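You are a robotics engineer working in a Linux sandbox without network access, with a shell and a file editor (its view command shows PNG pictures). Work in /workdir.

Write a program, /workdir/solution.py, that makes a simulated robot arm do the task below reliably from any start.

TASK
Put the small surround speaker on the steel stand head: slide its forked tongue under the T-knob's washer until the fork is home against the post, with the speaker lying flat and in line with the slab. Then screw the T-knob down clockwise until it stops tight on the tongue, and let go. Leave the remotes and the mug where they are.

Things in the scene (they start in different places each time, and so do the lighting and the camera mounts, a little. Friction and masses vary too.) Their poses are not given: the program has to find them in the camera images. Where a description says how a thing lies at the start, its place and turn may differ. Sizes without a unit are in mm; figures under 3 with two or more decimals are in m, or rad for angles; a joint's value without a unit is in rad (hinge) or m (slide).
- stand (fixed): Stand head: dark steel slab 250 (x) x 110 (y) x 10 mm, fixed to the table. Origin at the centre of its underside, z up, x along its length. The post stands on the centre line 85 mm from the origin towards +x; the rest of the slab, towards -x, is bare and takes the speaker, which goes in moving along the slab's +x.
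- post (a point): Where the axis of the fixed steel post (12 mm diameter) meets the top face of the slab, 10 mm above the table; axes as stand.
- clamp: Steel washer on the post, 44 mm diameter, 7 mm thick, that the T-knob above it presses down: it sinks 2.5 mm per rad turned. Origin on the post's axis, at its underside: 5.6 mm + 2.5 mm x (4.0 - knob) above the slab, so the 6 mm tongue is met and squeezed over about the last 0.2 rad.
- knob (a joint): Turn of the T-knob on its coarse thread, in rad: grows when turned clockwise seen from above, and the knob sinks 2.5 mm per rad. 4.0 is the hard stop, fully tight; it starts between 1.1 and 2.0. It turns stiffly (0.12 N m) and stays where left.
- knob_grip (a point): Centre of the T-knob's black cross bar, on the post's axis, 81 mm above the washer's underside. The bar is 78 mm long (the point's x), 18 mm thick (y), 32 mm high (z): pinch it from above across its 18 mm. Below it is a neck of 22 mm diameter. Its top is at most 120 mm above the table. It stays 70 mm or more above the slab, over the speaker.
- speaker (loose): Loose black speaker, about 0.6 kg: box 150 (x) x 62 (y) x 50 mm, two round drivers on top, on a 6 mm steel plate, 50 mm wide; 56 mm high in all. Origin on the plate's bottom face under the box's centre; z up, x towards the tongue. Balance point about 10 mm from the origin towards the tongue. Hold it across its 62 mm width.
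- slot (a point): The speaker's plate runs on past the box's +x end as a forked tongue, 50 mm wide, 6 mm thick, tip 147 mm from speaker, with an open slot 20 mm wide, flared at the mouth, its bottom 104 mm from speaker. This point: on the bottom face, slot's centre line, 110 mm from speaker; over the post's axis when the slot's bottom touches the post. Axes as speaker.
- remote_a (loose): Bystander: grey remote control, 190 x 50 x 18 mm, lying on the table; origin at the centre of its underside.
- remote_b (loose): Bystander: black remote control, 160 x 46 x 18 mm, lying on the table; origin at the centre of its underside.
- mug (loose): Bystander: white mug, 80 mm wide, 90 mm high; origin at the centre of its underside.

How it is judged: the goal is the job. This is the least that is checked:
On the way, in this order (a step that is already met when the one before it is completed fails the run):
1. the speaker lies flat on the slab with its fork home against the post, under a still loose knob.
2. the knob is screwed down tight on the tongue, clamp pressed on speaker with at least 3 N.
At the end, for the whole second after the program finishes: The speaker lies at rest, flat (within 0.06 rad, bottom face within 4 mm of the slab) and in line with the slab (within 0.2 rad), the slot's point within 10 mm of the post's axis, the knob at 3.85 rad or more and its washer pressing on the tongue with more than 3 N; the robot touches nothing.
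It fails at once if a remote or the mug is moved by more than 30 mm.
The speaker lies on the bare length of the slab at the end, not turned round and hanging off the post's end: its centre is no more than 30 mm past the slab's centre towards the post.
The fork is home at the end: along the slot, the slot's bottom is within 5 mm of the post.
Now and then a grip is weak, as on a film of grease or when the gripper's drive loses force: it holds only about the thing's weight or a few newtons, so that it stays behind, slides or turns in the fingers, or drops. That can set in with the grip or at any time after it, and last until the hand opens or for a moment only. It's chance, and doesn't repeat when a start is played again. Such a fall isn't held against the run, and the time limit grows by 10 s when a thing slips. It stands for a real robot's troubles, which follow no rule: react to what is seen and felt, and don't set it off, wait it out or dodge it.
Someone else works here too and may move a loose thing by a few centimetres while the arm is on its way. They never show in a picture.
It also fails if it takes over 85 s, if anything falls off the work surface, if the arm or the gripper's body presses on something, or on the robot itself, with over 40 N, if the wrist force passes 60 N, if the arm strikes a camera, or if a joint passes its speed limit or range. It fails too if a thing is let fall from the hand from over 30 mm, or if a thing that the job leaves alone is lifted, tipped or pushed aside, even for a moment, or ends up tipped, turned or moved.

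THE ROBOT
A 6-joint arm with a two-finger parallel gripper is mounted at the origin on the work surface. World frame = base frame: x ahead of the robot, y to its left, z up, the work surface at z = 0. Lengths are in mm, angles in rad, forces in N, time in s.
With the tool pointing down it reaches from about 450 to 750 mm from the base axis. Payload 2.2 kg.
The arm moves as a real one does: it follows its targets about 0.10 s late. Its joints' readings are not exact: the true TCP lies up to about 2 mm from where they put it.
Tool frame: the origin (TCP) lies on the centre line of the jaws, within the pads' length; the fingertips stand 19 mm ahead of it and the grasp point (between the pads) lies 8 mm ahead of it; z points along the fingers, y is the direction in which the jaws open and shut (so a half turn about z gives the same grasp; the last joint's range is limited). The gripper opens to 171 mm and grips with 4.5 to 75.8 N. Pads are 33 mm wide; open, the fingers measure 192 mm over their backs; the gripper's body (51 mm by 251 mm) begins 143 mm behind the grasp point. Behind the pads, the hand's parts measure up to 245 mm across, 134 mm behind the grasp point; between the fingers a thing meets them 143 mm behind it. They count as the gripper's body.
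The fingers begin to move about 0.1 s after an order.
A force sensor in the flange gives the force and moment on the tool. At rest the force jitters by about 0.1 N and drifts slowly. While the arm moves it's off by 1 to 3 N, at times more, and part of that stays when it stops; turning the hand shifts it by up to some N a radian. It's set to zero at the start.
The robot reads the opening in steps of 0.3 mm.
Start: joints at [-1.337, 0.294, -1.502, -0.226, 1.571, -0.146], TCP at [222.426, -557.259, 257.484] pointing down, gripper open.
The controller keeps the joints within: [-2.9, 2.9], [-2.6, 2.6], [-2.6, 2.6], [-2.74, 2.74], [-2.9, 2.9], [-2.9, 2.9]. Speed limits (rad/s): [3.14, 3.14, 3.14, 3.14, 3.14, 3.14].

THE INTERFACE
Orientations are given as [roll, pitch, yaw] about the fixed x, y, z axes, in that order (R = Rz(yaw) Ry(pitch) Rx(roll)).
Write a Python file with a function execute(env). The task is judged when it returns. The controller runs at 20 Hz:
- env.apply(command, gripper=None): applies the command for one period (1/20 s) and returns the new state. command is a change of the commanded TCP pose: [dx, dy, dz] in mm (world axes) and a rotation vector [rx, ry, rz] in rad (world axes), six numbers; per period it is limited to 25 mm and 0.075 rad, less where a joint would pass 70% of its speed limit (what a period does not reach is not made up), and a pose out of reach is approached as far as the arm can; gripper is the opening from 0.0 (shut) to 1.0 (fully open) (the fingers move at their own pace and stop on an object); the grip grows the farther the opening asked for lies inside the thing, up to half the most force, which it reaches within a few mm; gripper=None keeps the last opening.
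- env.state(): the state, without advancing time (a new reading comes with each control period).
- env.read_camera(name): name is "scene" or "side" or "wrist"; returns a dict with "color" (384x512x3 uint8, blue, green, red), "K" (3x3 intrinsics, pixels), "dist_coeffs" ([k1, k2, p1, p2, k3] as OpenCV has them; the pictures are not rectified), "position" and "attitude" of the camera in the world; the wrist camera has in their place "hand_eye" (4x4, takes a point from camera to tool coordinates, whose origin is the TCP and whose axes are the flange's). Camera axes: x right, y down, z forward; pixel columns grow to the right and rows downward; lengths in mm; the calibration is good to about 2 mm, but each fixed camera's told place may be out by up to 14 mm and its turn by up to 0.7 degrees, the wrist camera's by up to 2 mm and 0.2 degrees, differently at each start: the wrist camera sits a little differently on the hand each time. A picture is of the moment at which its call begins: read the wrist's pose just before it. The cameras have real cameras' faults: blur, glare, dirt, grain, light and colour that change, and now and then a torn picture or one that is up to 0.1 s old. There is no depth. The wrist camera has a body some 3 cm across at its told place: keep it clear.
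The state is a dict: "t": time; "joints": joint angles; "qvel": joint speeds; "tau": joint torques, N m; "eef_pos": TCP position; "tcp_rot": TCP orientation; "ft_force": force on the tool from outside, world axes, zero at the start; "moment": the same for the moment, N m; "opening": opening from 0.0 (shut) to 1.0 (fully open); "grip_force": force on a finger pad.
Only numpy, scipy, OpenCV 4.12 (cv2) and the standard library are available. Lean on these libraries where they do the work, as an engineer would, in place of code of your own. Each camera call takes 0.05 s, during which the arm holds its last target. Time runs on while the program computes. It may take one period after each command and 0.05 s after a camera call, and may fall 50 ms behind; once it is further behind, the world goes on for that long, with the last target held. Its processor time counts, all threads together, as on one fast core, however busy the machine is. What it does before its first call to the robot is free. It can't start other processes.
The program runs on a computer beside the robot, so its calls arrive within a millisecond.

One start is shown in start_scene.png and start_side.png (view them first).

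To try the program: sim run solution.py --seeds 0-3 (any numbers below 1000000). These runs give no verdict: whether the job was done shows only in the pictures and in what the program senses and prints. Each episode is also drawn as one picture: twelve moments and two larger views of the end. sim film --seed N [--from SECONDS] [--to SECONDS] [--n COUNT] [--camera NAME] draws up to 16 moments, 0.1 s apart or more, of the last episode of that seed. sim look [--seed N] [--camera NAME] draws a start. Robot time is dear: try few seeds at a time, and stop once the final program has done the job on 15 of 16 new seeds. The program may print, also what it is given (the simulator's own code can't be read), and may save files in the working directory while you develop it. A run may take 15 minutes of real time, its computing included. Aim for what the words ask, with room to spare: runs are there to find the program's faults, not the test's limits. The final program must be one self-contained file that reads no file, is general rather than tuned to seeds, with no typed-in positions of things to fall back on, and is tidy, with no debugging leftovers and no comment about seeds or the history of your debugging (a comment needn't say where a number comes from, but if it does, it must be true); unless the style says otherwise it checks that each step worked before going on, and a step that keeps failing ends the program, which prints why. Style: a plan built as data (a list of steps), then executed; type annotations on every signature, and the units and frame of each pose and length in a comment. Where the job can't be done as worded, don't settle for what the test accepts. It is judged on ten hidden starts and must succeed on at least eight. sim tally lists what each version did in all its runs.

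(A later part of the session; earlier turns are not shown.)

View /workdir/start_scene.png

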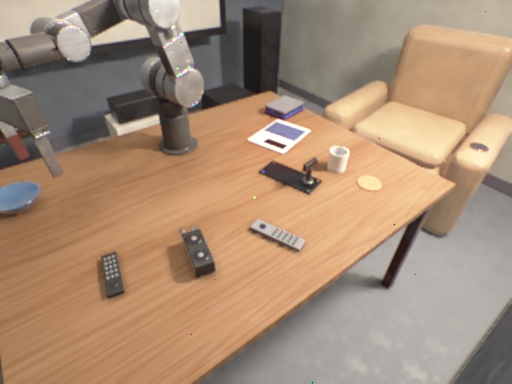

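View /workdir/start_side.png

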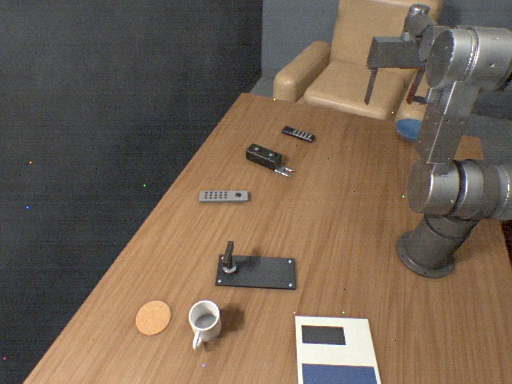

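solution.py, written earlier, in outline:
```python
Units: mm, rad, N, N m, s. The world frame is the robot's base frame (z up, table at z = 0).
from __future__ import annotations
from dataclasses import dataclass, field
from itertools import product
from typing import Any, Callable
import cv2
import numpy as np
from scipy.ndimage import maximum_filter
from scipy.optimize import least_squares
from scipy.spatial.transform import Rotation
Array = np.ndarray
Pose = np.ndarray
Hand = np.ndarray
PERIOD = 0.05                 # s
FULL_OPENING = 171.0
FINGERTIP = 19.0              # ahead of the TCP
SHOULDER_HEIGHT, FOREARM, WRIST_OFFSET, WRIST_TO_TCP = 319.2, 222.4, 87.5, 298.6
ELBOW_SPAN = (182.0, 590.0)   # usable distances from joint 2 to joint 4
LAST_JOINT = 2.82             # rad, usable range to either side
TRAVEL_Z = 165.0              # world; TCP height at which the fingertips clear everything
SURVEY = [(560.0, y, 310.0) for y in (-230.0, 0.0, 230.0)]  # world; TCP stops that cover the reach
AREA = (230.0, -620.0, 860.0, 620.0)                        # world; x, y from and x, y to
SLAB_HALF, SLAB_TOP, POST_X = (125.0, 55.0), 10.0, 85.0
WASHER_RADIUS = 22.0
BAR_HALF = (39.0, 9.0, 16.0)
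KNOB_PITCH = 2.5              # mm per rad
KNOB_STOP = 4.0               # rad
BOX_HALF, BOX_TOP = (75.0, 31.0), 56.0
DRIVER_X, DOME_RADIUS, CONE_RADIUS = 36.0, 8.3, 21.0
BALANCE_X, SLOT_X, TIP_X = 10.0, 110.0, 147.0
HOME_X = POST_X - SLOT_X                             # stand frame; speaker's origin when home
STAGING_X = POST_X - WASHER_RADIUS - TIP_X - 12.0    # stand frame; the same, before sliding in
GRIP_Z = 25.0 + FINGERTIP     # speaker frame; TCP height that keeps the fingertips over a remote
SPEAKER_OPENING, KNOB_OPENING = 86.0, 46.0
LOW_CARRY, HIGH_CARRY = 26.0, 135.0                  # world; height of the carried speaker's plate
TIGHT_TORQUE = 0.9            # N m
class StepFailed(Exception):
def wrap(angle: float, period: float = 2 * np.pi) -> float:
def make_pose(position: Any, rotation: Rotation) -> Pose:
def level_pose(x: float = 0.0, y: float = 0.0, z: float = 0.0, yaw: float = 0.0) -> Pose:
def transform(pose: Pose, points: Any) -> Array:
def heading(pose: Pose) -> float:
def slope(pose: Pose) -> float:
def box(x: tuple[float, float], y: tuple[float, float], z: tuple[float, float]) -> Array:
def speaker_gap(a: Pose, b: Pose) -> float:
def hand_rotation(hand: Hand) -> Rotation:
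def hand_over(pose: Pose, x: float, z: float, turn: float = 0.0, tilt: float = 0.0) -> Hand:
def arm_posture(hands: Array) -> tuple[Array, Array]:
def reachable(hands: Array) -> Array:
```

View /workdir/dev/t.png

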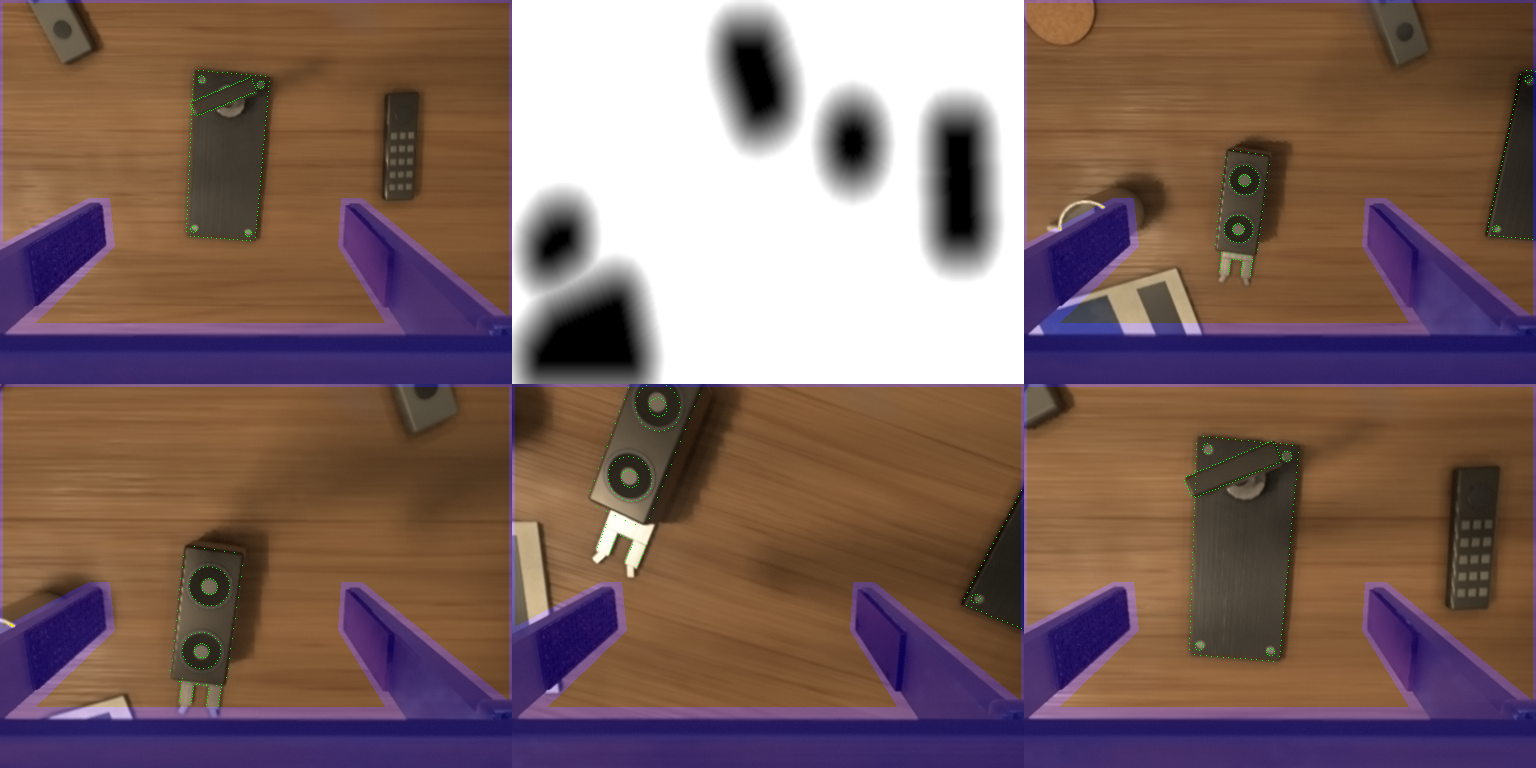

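```bash
cd /workdir; cat > dev/mk.sh <<'E'
#!/bin/bash
# builds dev/logged.py = solution + picture/state logging
cat /workdir/solution.py > /workdir/dev/logged.py
cat >> /workdir/dev/logged.py <<'P'

_exec = execute
def execute(env):
    import pickle, zlib, traceback
    np.set_printoptions(precision=3, suppress=True, linewidth=200)
    class W:
        shots=[]; states=[]
        def state(s): return env.state()
        def apply(s,c,g=None):
            r=env.apply(c,g); s.states.append((np.array(c),g,r)); return r
        def read_camera(s,n):
            st=env.state(); c=env.read_camera(n); s.shots.append((st,c)); return c
    w=W()
    try: _exec(w)
    except Exception: print(traceback.format_exc())
    finally:
        tag="%08x"%zlib.crc32(w.shots[0][1]['color'].tobytes())
        print("tag",tag, "end", env.state()['t'])
        pickle.dump((w.shots,w.states),open(f"/workdir/data/r_{tag}.pkl","wb"))
P
E
chmod +x dev/mk.sh; dev/mk.sh; sim run dev/logged.py --seeds 0
```

```text
seed 0: ran (73.55 s, 0.3 s of it while the program computed)
  peaks (forces smoothed over 0.04 s; joint_speed as a share of its limit): {'wrist_N': 44.03, 'joint_speed': 0.42}
  printed:
    0.0 survey
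       survey 0.6857142857142857 [ 488.731 -234.044   -0.   ] -0.29064629058390806 0.7987804878048781 [459.616 294.699  -5.65 ] 0.5537103422427815
    5.65 measure stand
       obs stand 0.61 [ 489.855 -233.797   -0.       0.      -0.      -0.288]
       obs stand 0.64 [ 489.978 -233.943   -0.       0.      -0.      -0.287]
       obs knob 0.78 1.956
       obs knob 0.83 1.956
    8.62 grasp speaker
       obs speaker 0.77 [464.278 294.409   2.92   -0.001  -0.008   0.53 ]
       obs speaker 0.79 [464.179 294.505   3.17    0.     -0.008   0.529]
       obs speaker 0.62 [464.548 294.617   4.315  -0.     -0.009   0.527]
       obs speaker 0.6 [464.661 294.749   4.468   0.001  -0.01    0.526]
       obs speaker 0.56 [464.703 294.411   4.647  -0.001  -0.007   0.528]
       obs speaker 0.52 [464.697 294.493   4.768   0.     -0.007   0.528]
       grip 61.65357017850892 37.88385629653931 [-9.857 -8.588  0.699]
       obs speaker 0.52 [464.684 294.486   4.895  -0.     -0.006   0.528]
       obs speaker 0.55 [464.657 294.53    4.975   0.     -0.006   0.528]
    15.37 carry speaker
       route [[ 473.31  299.77   69.26    0.53    0.  ]
     [ 470.11  -74.91   69.26    0.53    0.  ]
     [ 470.11  -74.91   69.26    0.53    0.  ]
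     [ 406.91 -209.59   69.26   -0.29    0.  ]] 0.0
       hold 15.97 0.54 0.25 [-10.4  -7.4  -7.7]
       hold 16.57 0.61 0.56 [-9.5 -6.6 -7.1]
       hold 17.17 0.55 0.48 [-9.9 -7.2 -6.4]
       hold 17.77 0.52 0.41 [-10.2  -7.7  -7.5]
       hold 18.37 0.48 0.56 [-9.6 -8.3 -5.8]
       hold 18.97 0.57 0.46 [-9.6 -7.8 -7.2]
       hold 19.57 0.54 0.47 [-9.  -6.2 -7.1]
       hold 20.17 0.59 0.3 [-7.9 -4.2 -6.7]
       hold 20.77 0.67 0.41 [-7.1 -1.9 -6.3]
       hold 21.37 0.64 0.15 [-6.5 -2.1 -6. ]
       hold 21.97 0.55 0.46 [-7.3 -1.6 -7. ]
       hold 22.42 0.55 0.4 [-6.9 -1.5 -6.7]
    22.42 set down
       down [-6.095 -1.441  0.974] [ 407.5   -210.959   58.047] [ 406.911 -209.59    57.759   -0.289    0.   ]
       hold 22.97 0.55 0.36 [-5.8 -2.5  0.4]
    22.97 square grip
    22.97 slide home
       slide 71.0 [-70.3  -1.1   4.7] [0.2 0.  0.4]
       slide 70.6 [-70.3  -1.    4.8] [ 0.2 -0.   0.8]
       slide 69.8 [-70.4  -1.    4.7] [0.4 0.  1.2]
       slide 68.6 [-70.4  -1.1   4.7] [-1.1  0.3  3.4]
       slide 67.0 [-70.1  -1.1   4.7] [-5.8  1.1  8.6]
       slide 65.0 [-68.9  -1.2   4.7] [-4.8  0.9  7.5]
       slide 62.8 [-67.3  -1.2   4.7] [-5.1  0.6  6.7]
       slide 60.5 [-65.4  -1.2   4.7] [-4.9  0.   6.1]
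       slide 58.3 [-63.3  -1.2   4.7] [-4.9  0.9  5.3]
       slide 56.0 [-61.1  -1.2   4.7] [-3.9  0.3  4.9]
       slide 53.8 [-58.8  -1.2   4.7] [-4.4  0.   4.6]
       hold 23.72 0.57 0.48 [-9.7 -1.1  6. ]
       slide 51.5 [-54.4  -1.2   4.8] [-4.4  0.1  4.7]
       slide 49.3 [-52.7  -1.2   4.8] [-3.5  0.7  4.3]
       slide 47.0 [-51.6  -1.3   4.8] [-5.3  0.1  6.1]
       slide 44.8 [-49.9  -1.2   4.8] [-5.   0.4  5.2]
       slide 42.5 [-47.8  -1.2   4.8] [-4.3  0.2  4.2]
       slide 40.3 [-45.6  -1.2   4.8] [-4.4  0.4  3.8]
       slide 38.0 [-43.3  -1.2   4.8] [-4.6  0.6  3.8]
       slide 35.8 [-41.   -1.2   4.8] [-4.6  0.5  3.8]
       slide 33.5 [-38.8  -1.2   4.8] [-4.2  0.8  4.6]
       slide 31.3 [-36.5  -1.2   4.8] [-4.4  0.4  4.8]
       slide 29.0 [-34.3  -1.2   4.8] [-4.   0.6  5.2]
       hold 24.32 0.59 0.38 [-9.5 -1.3  5.7]
       slide 26.8 [-29.8  -1.2   4.8] [-4.1  0.   4.4]
       slide 24.5 [-28.1  -1.2   4.8] [-3.1  0.5  4.3]
       slide 22.3 [-27.1  -1.3   4.8] [-5.5 -0.2  6.4]
       slide 20.0 [-25.4  -1.2   4.8] [-5.2 -0.1  5.2]
       slide 18.0 [-23.3  -1.1   4.8] [-4.7  0.   4.5]
       slide 16.2 [-21.1  -1.2   4.8] [-4.1  0.9  4.3]
       slide 14.6 [-19.1  -1.2   4.8] [-4.   1.   4.1]
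       slide 13.1 [-17.3  -1.2   4.9] [-4.8  0.6  4.2]
       slide 11.8 [-15.6  -1.2   4.9] [-5.   0.1  4. ]
       slide 10.6 [-14.2  -1.2   4.9] [-4.8  0.2  4. ]
       slide 9.6 [-12.9  -1.2   4.9] [-4.7  0.4  3.9]
       hold 24.92 0.53 2.18 [-9.6 -0.9  5. ]
       slide 8.6 [-10.8  -1.2   4.9] [-4.3  0.3  3.7]
       slide 7.8 [-10.   -1.2   4.9] [-4.1  0.5  3.9]
       slide 7.0 [-9.6 -1.2  4.9] [-4.8  0.2  4.5]
       slide 6.3 [-9.  -1.2  4.9] [-4.3  0.4  4. ]
       slide 5.7 [-8.3 -1.2  4.9] [-4.3  0.1  3.5]
       slide 5.1 [-7.6 -1.2  4.9] [-4.1  0.4  3.3]
       slide 4.5 [-6.9 -1.2  4.9] [-4.1  0.2  3.7]
       slide 3.9 [-6.4 -1.2  4.8] [-4.2 -0.   3.4]
       slide 3.3 [-5.7 -1.2  4.9] [-4.4  0.3  3.7]
       slide 2.7 [-5.2 -1.1  4.8] [-4.4  0.4  3.7]
       slide 2.1 [-4.6 -1.2  4.9] [-4.   0.6  3.6]
       slide 1.5 [-4.  -1.2  4.9] [-4.1  0.5  3.6]
       slide 0.9 [-3.4 -1.2  4.9] [-4.1  0.4  3.5]
       slide 0.3 [-2.8 -1.2  4.9] [-4.   0.1  3.3]
       slide -0.3 [-2.2 -1.2  4.9] [-3.9  0.2  3.6]
       slide -0.9 [-1.6 -1.1  4.9] [-4.2  0.3  3.8]
       slide -1.5 [-1.  -1.1  4.9] [-4.7  0.5  3.9]
       slide -2.1 [-0.4 -1.2  4.9] [-4.1  0.4  4.2]
       slide -2.7 [ 0.2 -1.1  4.9] [-4.5  0.2  3.8]
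       slide -3.3 [ 0.8 -1.2  4.9] [-4.3  0.3  3.8]
       slide -3.9 [ 1.  -1.2  4.9] [-14.5   2.2  15.4]
    26.02 check seated
       obs speaker 0.65 [ 463.891 -227.404   12.547   -0.005    0.027   -0.288]
       obs speaker 0.64 [ 463.929 -226.987   12.492    0.002    0.029   -0.287]
       seated 1.9981744873790745 -0.7153002483206071 -0.6756204437116047 -0.0001335289228015363 0.028841182828642002
    28.12 tighten knob
       obs knob 0.79 1.96
       obs knob 0.71 1.957
       turn 1.957 1.956 0.128 [ 6.8 -5.1 -6.7] 18.1 37.4
       turn 1.964 1.956 0.133 [ 6.9 -4.8 -6.2] 18.1 37.3
       turn 1.979 1.959 0.141 [ 6.8 -4.7 -6.2] 18.1 37.3
       turn 2.002 1.968 0.144 [ 6.6 -4.4 -5.2] 18.1 37.3
       turn 2.032 1.985 0.141 [ 5.6 -4.1 -4. ] 18.1 37.3
       turn 2.069 2.008 0.15 [ 5.4 -3.8 -3.9] 18.1 37.3
       turn 2.114 2.039 0.15 [ 5.  -3.1 -3.1] 18.1 37.3
       turn 2.167 2.077 0.145 [ 5.  -2.9 -2.9] 18.1 37.3
       turn 2.222 2.123 0.145 [ 4.7 -2.2 -2.9] 18.1 37.3
       turn 2.277 2.174 0.135 [ 4.8 -1.5 -2.2] 18.1 37.3
       turn 2.332 2.227 0.13 [ 5.1 -0.4 -2.3] 18.1 37.3
       turn 2.387 2.281 0.123 [ 5.5 -0.1 -2.2] 18.1 37.2
       turn 2.442 2.336 0.12 [ 5.5  0.4 -2.2] 18.1 37.2
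       turn 2.497 2.391 0.119 [ 5.6  0.9 -2. ] 18.1 37.2
       turn 2.552 2.446 0.112 [ 5.1  1.1 -1.8] 18.1 37.2
       turn 2.607 2.501 0.114 [ 4.6  1.  -1.6] 18.1 37.2
       turn 2.662 2.556 0.107 [ 4.4  1.7 -2. ] 18.1 37.2
       turn 2.717 2.611 0.104 [ 4.2  2.8 -1.9] 18.1 37.2
       turn 2.772 2.666 0.098 [ 4.4  2.9 -2.2] 18.1 37.2
       turn 2.827 2.721 0.098 [ 5.6  2.9 -2.3] 18.1 37.2
       turn 2.882 2.776 0.091 [ 6.1  4.1 -3. ] 18.1 37.2
       turn 2.937 2.831 0.089 [ 5.8  2.8 -2.1] 18.1 37.3
       turn 2.992 2.886 0.086 [ 6.1  4.3 -3.1] 18.1 37.2
       turn 3.047 2.941 0.088 [ 7.4  4.3 -3. ] 18.1 37.2
       turn 3.102 2.996 0.089 [ 8.6  4.6 -3.1] 17.8 37.3
       turn 3.157 3.051 0.073 [ 7.4  5.3 -2.3] 17.8 37.3
       turn 3.212 3.106 0.075 [ 7.4  5.4 -2. ] 17.8 37.3
       turn 3.267 3.161 0.067 [ 6.7  5.6 -2.1] 17.8 37.4
       turn 3.322 3.216 0.064 [ 6.9  6.7 -0.7] 17.8 37.4
       turn 3.377 3.271 0.059 [ 7.8  6.7 -2.6] 17.8 37.4
       turn 3.432 3.326 0.055 [ 8.2  6.8 -2.1] 17.8 37.4
       turn 3.487 3.381 0.047 [ 7.4  6.3 -1.7] 17.8 37.5
       turn 3.538 3.436 0.043 [ 7.9  6.9 -2.5] 17.8 37.5
       turn 3.583 3.489 0.04 [ 9.3  7.  -2.3] 17.8 37.5
       turn 3.623 3.539 0.033 [ 9.6  7.3 -3.3] 17.8 37.5
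       turn 3.658 3.583 0.023 [10.   7.1 -1.7] 17.8 37.5
       turn 3.688 3.622 0.015 [ 8.7  7.1 -1.4] 17.8 37.6
       turn 3.714 3.657 0.02 [ 9.4  7.8 -1.3] 17.8 37.6
       turn 3.738 3.687 0.018 [ 9.5  8.3 -0.3] 17.8 37.6
       turn 3.758 3.714 0.012 [ 8.5  8.1 -0.2] 17.8 37.6
       turn 3.776 3.737 0.014 [ 8.7  8.1 -0.4] 17.8 37.6
       turn 3.791 3.757 0.014 [9.1 8.5 0.5] 17.8 37.6
       turn 3.805 3.775 0.007 [8.9 8.  0.4] 17.8 37.6
       turn 3.817 3.791 0.008 [8.9 8.1 0.1] 17.8 37.6
       turn 3.827 3.805 0.002 [8.4 8.  0.6] 17.8 37.6
       turn 3.837 3.817 0.001 [8.  8.2 0.8] 17.8 37.6
       turn 3.847 3.828 0.011 [7.4 7.9 1.1] 17.8 37.6
       turn 3.857 3.838 0.033 [7.1 7.4 1.6] 17.8 37.6
       turn 3.867 3.848 0.054 [7.  7.3 1.4] 17.8 37.6
       turn 3.877 3.858 0.08 [7.  6.8 1.8] 17.8 37.6
       turn 3.887 3.868 0.156 [7.4 6.3 2.1] 17.8 37.6
       turn 3.897 3.878 0.249 [6.8 6.1 2.2] 17.8 37.6
       turn 3.907 3.888 0.338 [6.5 5.6 2.6] 17.8 37.7
       turn 3.917 3.898 0.414 [6.5 4.8 3.1] 17.8 37.7
       turn 3.927 3.907 0.508 [6.4 4.9 3.3] 17.8 37.7
       turn 3.937 3.916 0.594 [6.8 4.8 3.6] 17.8 37.7
       turn 3.947 3.926 0.675 [6.3 4.3 3.2] 17.8 37.8
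       turn 3.957 3.936 0.761 [6.  4.1 3.6] 17.8 37.8
       turn 3.967 3.945 0.844 [6.3 4.3 3.7] 17.8 37.9
       turn 3.977 3.955 0.927 [6.2 4.1 4. ] 17.8 37.9
       obs knob 0.85 3.875
       obs knob 0.82 3.874
    38.2 s, tighten knob: the knob stands at only 3.87 rad
    38.57 tighten knob
       obs knob 0.74 3.87
       obs knob 0.79 3.872
       turn 3.872 3.871 0.137 [ 4.  -0.3 -2.7] 17.8 37.8
       turn 3.879 3.871 0.117 [ 4.1 -0.3 -3.1] 17.8 37.8
       turn 3.889 3.873 0.359 [ 4.1 -0.3 -2.7] 17.8 37.8
       turn 3.899 3.88 0.422 [ 4.4 -0.1 -2.9] 17.8 37.8
       turn 3.909 3.888 0.495 [ 4.6  0.  -3.2] 17.8 37.9
       turn 3.919 3.898 0.59 [ 4.4  0.2 -2.8] 17.8 37.9
       turn 3.929 3.907 0.687 [ 4.6  0.2 -2.5] 17.8 37.9
       turn 3.939 3.917 0.777 [ 4.6  0.1 -2.6] 17.8 37.9
       turn 3.949 3.927 0.856 [ 4.7  0.8 -2.4] 17.8 37.9
       turn 3.959 3.936 0.943 [ 4.9  0.3 -2.7] 17.8 38.0
       obs knob 0.81 3.869
       obs knob 0.81 3.871
    49.4 s, tighten knob: the knob stands at only 3.87 rad
    49.77 tighten knob
       obs knob 0.81 3.871
       obs knob 0.75 3.869
       turn 3.869 3.868 0.019 [ 4.1 -0.5 -2.3] 17.8 37.8
       turn 3.876 3.868 0.003 [ 4.1 -0.8 -3. ] 17.8 37.8
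       turn 3.886 3.87 0.301 [ 3.7 -0.5 -2.3] 17.8 37.8
       turn 3.896 3.876 0.401 [ 4.2 -0.2 -2.6] 17.8 37.9
       turn 3.906 3.885 0.486 [ 4.6 -0.4 -2.9] 17.8 37.9
       turn 3.916 3.895 0.582 [ 3.9 -0.6 -2.6] 17.8 37.9
       turn 3.926 3.905 0.663 [ 4.7 -0.5 -2.4] 17.8 37.9
       turn 3.936 3.915 0.766 [ 4.7 -0.4 -2.1] 17.8 37.9
       turn 3.946 3.924 0.856 [ 4.9 -0.2 -2.2] 17.8 37.9
       turn 3.956 3.934 0.941 [ 4.6 -0.  -2.3] 17.8 37.9
       obs knob 0.79 3.871
       obs knob 0.86 3.871
    60.6 s, tighten knob: the knob stands at only 3.87 rad
    60.97 tighten knob
       obs knob 0.79 3.87
       obs knob 0.76 3.87
       turn 3.87 3.869 0.074 [ 4.  -0.5 -2.7] 17.8 37.8
       turn 3.878 3.869 0.049 [ 4.5 -0.7 -3.4] 17.8 37.8
       turn 3.888 3.871 0.349 [ 3.7 -0.7 -2.7] 17.8 37.8
       turn 3.898 3.878 0.407 [ 4.4 -0.8 -3.2] 17.8 37.8
       turn 3.908 3.887 0.491 [ 4.4 -0.2 -3.2] 17.8 37.9
       turn 3.918 3.896 0.584 [ 4.7  0.  -2.8] 17.8 37.9
       turn 3.928 3.906 0.675 [ 4.6  0.1 -2.3] 17.8 37.9
       turn 3.938 3.916 0.767 [ 4.3 -0.1 -2. ] 17.8 37.9
       turn 3.948 3.926 0.855 [ 4.1 -0.1 -1.9] 17.8 37.9
       turn 3.958 3.936 0.95 [ 4.5  0.1 -1.9] 17.8 37.9
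       obs knob 0.83 3.872
       obs knob 0.82 3.871
    71.8 s, tighten knob: the knob stands at only 3.87 rad
    Giving up: 'tighten knob' failed 4 times.
    tag 97cce0c9 end 72.1667
seed 0 drawn, picture: /workdir/pics/film_4_0.png
1 run
```

```bash
cd /workdir; cat > dev/off2.py <<'E'
import sys; sys.path.insert(0,'/workdir')
import pickle,glob,time,numpy as np,cv2
from solution import *
np.set_printoptions(precision=3,suppress=True,linewidth=200)
def pp(p): return np.r_[p[:3,3],Rotation.from_matrix(p[:3,:3]).as_euler('xyz')]
shots,states=pickle.load(open(f'data/r_{sys.argv[1]}.pkl','rb'))
V=[View(c,s) for s,c in shots]
st,_=find_stand(V[:3]); sp=max((find_speaker(v) for v in V[:3]),key=lambda f:f[1])[0]
cl=clearance_map(V[:3],st,sp)
idx=[int(a) for a in sys.argv[2:]]
ims=[shots[i][1]['color'] for i in [0,1,2]+idx]
ims.append(cv2.resize(cv2.cvtColor(np.clip(cl.T[::-1,::-1]*3,0,255).astype('u1'),cv2.COLOR_GRAY2BGR),(512,384)))
while len(ims)%3: ims.append(ims[0]*0)
cv2.imwrite('dev/t.png',np.vstack([np.hstack(ims[i:i+3]) for i in range(0,len(ims),3)]))
print([(i,round(s['t'],1)) for i,(s,c) in enumerate(shots)])
for c,g,s in states:
    if np.linalg.norm(s['ft_force'])>20: print(round(s['t'],2),s['ft_force'],s['eef_pos'],c)
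E
python3 dev/off2.py 97cce0c9 3 7 11 14 27 30 32 36
```

View /workdir/dev/t.png

```text
[(0, 2.8), (1, 4.2), (2, 5.6), (3, 8.4), (4, 8.5), (5, 8.5), (6, 8.6), (7, 11.3), (8, 11.4), (9, 13.0), (10, 13.0), (11, 14.7), (12, 14.7), (13, 15.2), (14, 15.3), (15, 15.3), (16, 15.9), (17, 16.5), (18, 17.1), (19, 17.7), (20, 18.3), (21, 18.9), (22, 19.5), (23, 20.1), (24, 20.7), (25, 21.3), (26, 21.9), (27, 22.4), (28, 22.9), (29, 23.7), (30, 24.3), (31, 24.9), (32, 28.0), (33, 28.1), (34, 28.5), (35, 28.5), (36, 38.1), (37, 38.2), (38, 38.9), (39, 39.0), (40, 49.3), (41, 49.4), (42, 50.1), (43, 50.2), (44, 60.5), (45, 60.6), (46, 61.3), (47, 61.4), (48, 71.7), (49, 71.8)]
25.92 [-18.837   3.762  16.691] [ 475.597 -231.071   58.149] [ 0.575 -0.17   0.015  0.     0.     0.   ]
25.97 [-25.443   6.51   24.631] [ 475.707 -231.162   58.142] [-1.055  0.311 -0.     0.     0.     0.   ]
26.02 [-24.705   6.086  24.003] [ 475.673 -231.166   58.08 ] [-1.055  0.311 -0.     0.     0.     0.   ]
26.07 [-15.887   0.772  14.118] [ 475.685 -231.174   58.151] [0. 0. 0. 0. 0. 0.]
26.32 [-17.848   2.35   17.651] [ 475.564 -231.028   58.132] [ 0.   0.  -1.5  0.   0.   0. ]
26.37 [-32.731  10.281  42.115] [ 475.703 -231.153   58.07 ] [0. 0. 3. 0. 0. 0.]
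26.42 [-25.683   6.39   31.52 ] [ 475.746 -231.176   58.126] [0. 0. 0. 0. 0. 0.]
```

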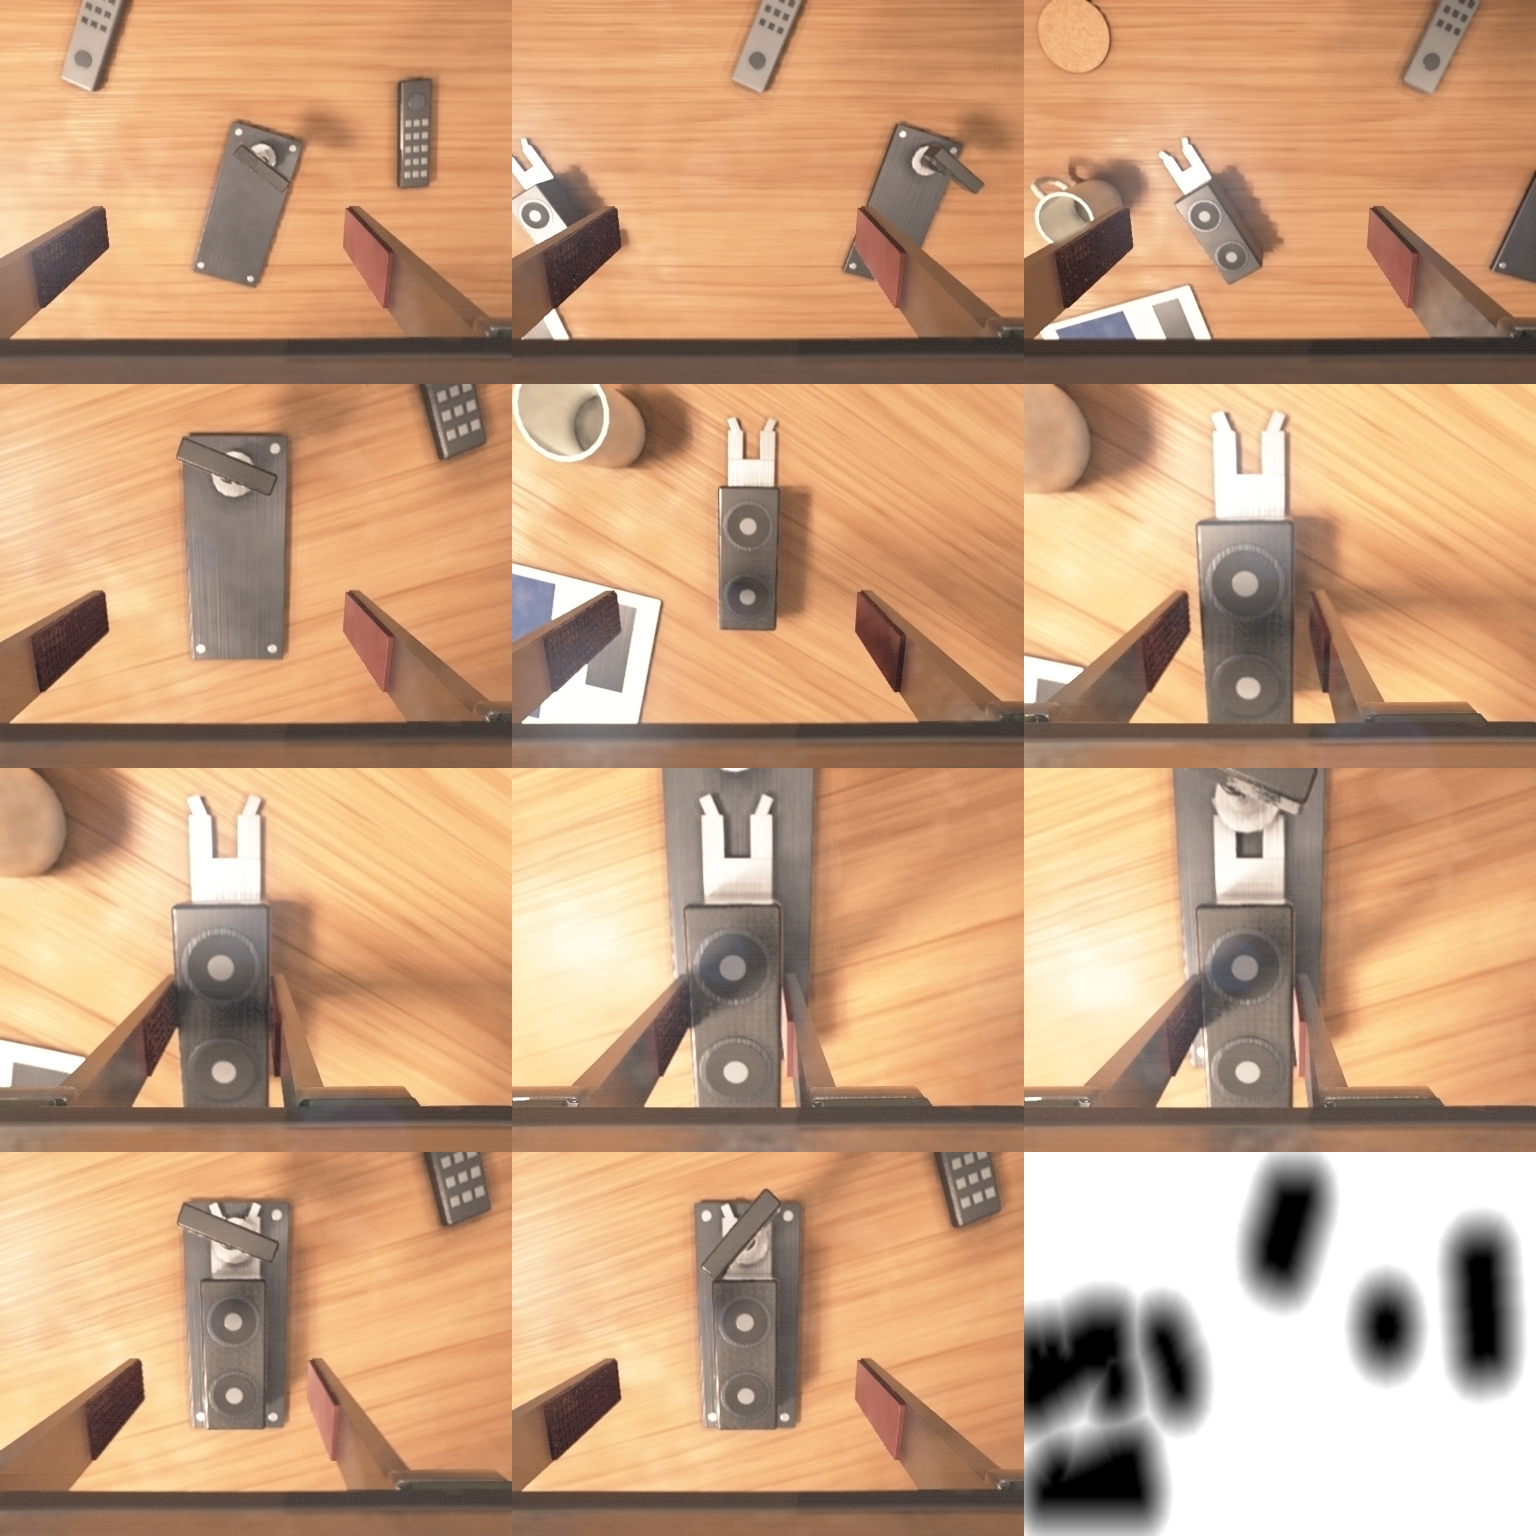

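```bash
cd /workdir; cat > dev/cal.py <<'E'
import sys; sys.path.insert(0,'/workdir')
import pickle,glob,time,numpy as np,cv2
from solution import *
np.set_printoptions(precision=2,suppress=True,linewidth=200)
def pp(p): return np.r_[p[:3,3],Rotation.from_matrix(p[:3,:3]).as_euler('xyz')*100]
shots,states=pickle.load(open(f'data/r_97cce0c9.pkl','rb'))
V=[View(c,s) for s,c in shots]
log,sh=pickle.load(open(glob.glob('data/p1_*')[0],'rb'))
V2=[View(c,s) for n,s,c in sh if n=='wrist']
def resid(v,pose,e):
    px,n,s=v.edge_profiles(pose,e,4);ok=~np.isnan(s[:,0]);s=np.nan_to_num(s)
    k=s[:,1:-1].argmax(1)+1;i=np.arange(len(e));b,t,a=s[i,k-1],s[i,k],s[i,k+1]
    d=k-4+.5*(a-b)/np.maximum(2*t-a-b,1e-6)
    sc=np.sum((v.project(pose,e[:,:3]+np.c_[e[:,3:5],0*i])-px)*n,1)
    return (np.median((d/sc)[ok]),np.median(t[ok])) if ok.any() else (np.nan,0)
G={'dome':circle_edge(36,0,56,8.3,20,1),'cone':circle_edge(36,0,56,21,20,-1),'ring':circle_edge(36,0,56,25,20,0),
'fr':line_edge((75,-31),(75,31),56,10),'bk':line_edge((-75,31),(-75,-31),56,10),'l':line_edge((75,31),(-75,31),56,20),'r':line_edge((-75,-31),(75,-31),56,20),
'slot':line_edge((104,-10),(104,10),6,5),'tl':line_edge((133,25),(90,25),6,8),'tr':line_edge((90,-25),(133,-25),6,8),'il':line_edge((133,10),(104,10),6,8),'ir':line_edge((104,-10),(133,-10),6,8)}
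D=np.vstack([circle_edge(x,0,56,8.3,40,1) for x in(-36,36)])
for v in [V[2],V[7],V[9],V[11],V[32],V2[2],V2[3]]:
    p,q=find_speaker(v); p=level_pose(*p[:3,3],heading(p))
    p,q=fit_edges(v,D,p,FREE*(1,1,5,.001,.001,1),(3,3,2))
    print('camz %.0f'%np.linalg.inv(v.from_world)[2,3],pp(p),q)
    print('   ',' '.join(f'{k} {resid(v,p,e)[0]:.1f}({resid(v,p,e)[1]:.2f})' for k,e in G.items()))
S={'fr':line_edge((125,-55),(125,55),10,20),'bk':line_edge((-125,55),(-125,-55),10,20),'l':line_edge((125,55),(-125,55),10,30),'r':line_edge((-125,-55),(125,-55),10,30)}
for VV,vs in((V,[0,3,4]),(V2,[0,5])):
  st=find_stand(VV[:3])[0]
  for i in vs:
    v=VV[i];p,q=fit_edges(v,STAND_EDGES,st,LEVEL*(1,1,1000,1,1,1));print(pp(p),q,' '.join(f'{k} {resid(v,p,e)[0]:.1f}({resid(v,p,e)[1]:.2f})' for k,e in S.items()))
    for x,y in product((-113,113),(-43,43)):
        b,q=fit_edges(v,circle_edge(0,0,11,5,40,1),p@level_pose(x,y),LEVEL*(1,1,1,1,1,1e-4),(3,3));print('    bolt',(np.linalg.inv(p)@b)[:2,3],q,np.array(resid(v,b,circle_edge(0,0,11,5,40,1))))
ims=[]
for v in (V[2],V[7],V2[2]):
    w=v.warmth/np.median(v.warmth[v.clear>0]);ims.append(np.clip(w*200,0,255).astype('u1'))
cv2.imwrite('dev/t.png',np.hstack(ims))
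E
python3 dev/cal.py
```

View /workdir/dev/t.png

```text
camz 531 [463.57 296.47   4.5   -0.     0.    53.07] 1.0
    dome -0.1(0.34) cone -0.7(0.29) ring -4.7(0.27) fr 1.1(0.39) bk -2.2(0.20) l -3.4(0.12) r -1.7(0.28) slot 1.4(0.29) tl 0.6(0.25) tr 1.6(0.49) il -1.7(0.46) ir -0.5(0.27)
camz 402 [463.95 294.4    4.45  -0.     0.    53.11] 1.0
    dome 0.0(0.37) cone -0.1(0.14) ring -3.5(0.11) fr -0.8(0.47) bk -2.8(0.30) l -1.9(0.20) r -2.8(0.23) slot 0.1(0.39) tl 0.6(0.33) tr 0.5(0.52) il -0.9(0.64) ir -1.0(0.39)
camz 315 [464.15 294.37   4.6   -0.     0.    53.01] 1.0
    dome -0.0(0.35) cone 0.0(0.13) ring -0.7(0.10) fr -0.2(0.43) bk -84996.4(0.19) l -1.9(0.22) r -0.8(0.26) slot 0.4(0.32) tl 0.8(0.28) tr 0.5(0.51) il -0.9(0.61) ir -1.2(0.32)
camz 268 [464.24 294.24   4.53  -0.     0.    53.12] 0.975
    dome -0.0(0.28) cone 0.1(0.11) ring -0.5(0.07) fr -0.0(0.29) bk nan(0.00) l -2.0(0.21) r -0.7(0.21) slot 0.6(0.18) tl 0.6(0.17) tr 0.5(0.37) il -1.0(0.34) ir -0.9(0.20)
camz 384 [ 465.73 -227.65   14.46    0.     -0.    -28.68] 1.0
    dome 0.0(0.36) cone 0.0(0.15) ring -2.3(0.08) fr -0.3(0.44) bk -3.7(0.27) l -1.7(0.12) r -2.8(0.23) slot -2.0(0.32) tl 0.0(0.20) tr 0.5(0.09) il -1.0(0.03) ir 0.5(0.03)
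camz 532 [478.98 245.42   4.84   0.     0.   299.46] 1.0
    dome 0.0(0.53) cone -0.8(0.34) ring -4.7(0.34) fr -3.1(0.45) bk -2.8(0.36) l -2.7(0.28) r -2.8(0.23) slot -1.2(0.35) tl -0.1(0.43) tr 0.1(0.38) il -0.3(0.37) ir -0.4(0.46)
camz 405 [479.12 245.5    4.98   0.     0.   299.53] 1.0
    dome 0.0(0.48) cone -0.6(0.32) ring -5.5(0.21) fr -3.7(0.27) bk -2.4(0.33) l -2.5(0.27) r -3.0(0.26) slot -4.7(0.24) tl -0.0(0.38) tr 0.1(0.30) il -0.2(0.29) ir -0.5(0.46)
[ 487.89 -234.24   -3.81    0.     -0.    -28.86] 0.6714285714285714 fr 0.2(0.27) bk 0.5(0.20) l -1.4(0.15) r 2.4(0.22)
    bolt [-111.63  -42.12] 0.8 [0.46 0.4 ]
    bolt [-111.09   43.06] 0.975 [0.47 0.33]
    bolt [113.02 -42.69] 1.0 [0.16 0.37]
    bolt [113.05  42.24] 1.0 [0.25 0.36]
[ 490.03 -233.85   -3.12    0.     -0.    -29.02] 0.7214285714285714 fr 3.5(0.33) bk 1.4(0.16) l -0.2(0.14) r -0.1(0.21)
    bolt [-112.35  -42.71] 0.85 [0.42 0.37]
    bolt [-112.81   43.08] 0.775 [0.68 0.27]
    bolt [112.63 -42.92] 0.95 [0.27 0.36]
    bolt [113.  43.] 0.0 [-0.22  0.01]
[ 490.14 -233.86   -3.1     0.     -0.    -29.06] 0.6571428571428571 fr 3.5(0.25) bk 1.5(0.16) l -0.2(0.14) r -0.0(0.20)
    bolt [-112.43  -42.8 ] 0.8 [0.43 0.38]
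    bolt [-112.86   43.08] 0.7 [0.66 0.27]
    bolt [112.65 -42.93] 0.9 [0.29 0.37]
    bolt [113.  43.] 0.0 [-0.39  0.01]
[ 537.14 -202.87   -6.27   -0.      0.     -8.51] 0.75 fr 1.8(0.24) bk 3.1(0.18) l -0.1(0.14) r -0.1(0.24)
    bolt [-113.03  -42.77] 0.975 [0.1 0.4]
    bolt [-113.03   42.55] 1.0 [0.16 0.37]
    bolt [112.9  -42.99] 0.825 [0.4  0.34]
    bolt [112.23  42.42] 0.925 [0.27 0.34]
[ 537.12 -202.71   -4.35   -0.      0.     -8.46] 0.7 fr 1.4(0.23) bk 2.8(0.18) l -0.0(0.13) r -0.1(0.23)
    bolt [-113.07  -43.04] 0.975 [0.14 0.37]
    bolt [-113.14   42.48] 1.0 [0.15 0.33]
    bolt [112.99 -43.11] 0.9 [0.39 0.36]
    bolt [112.38  42.39] 0.85 [0.28 0.33]
```

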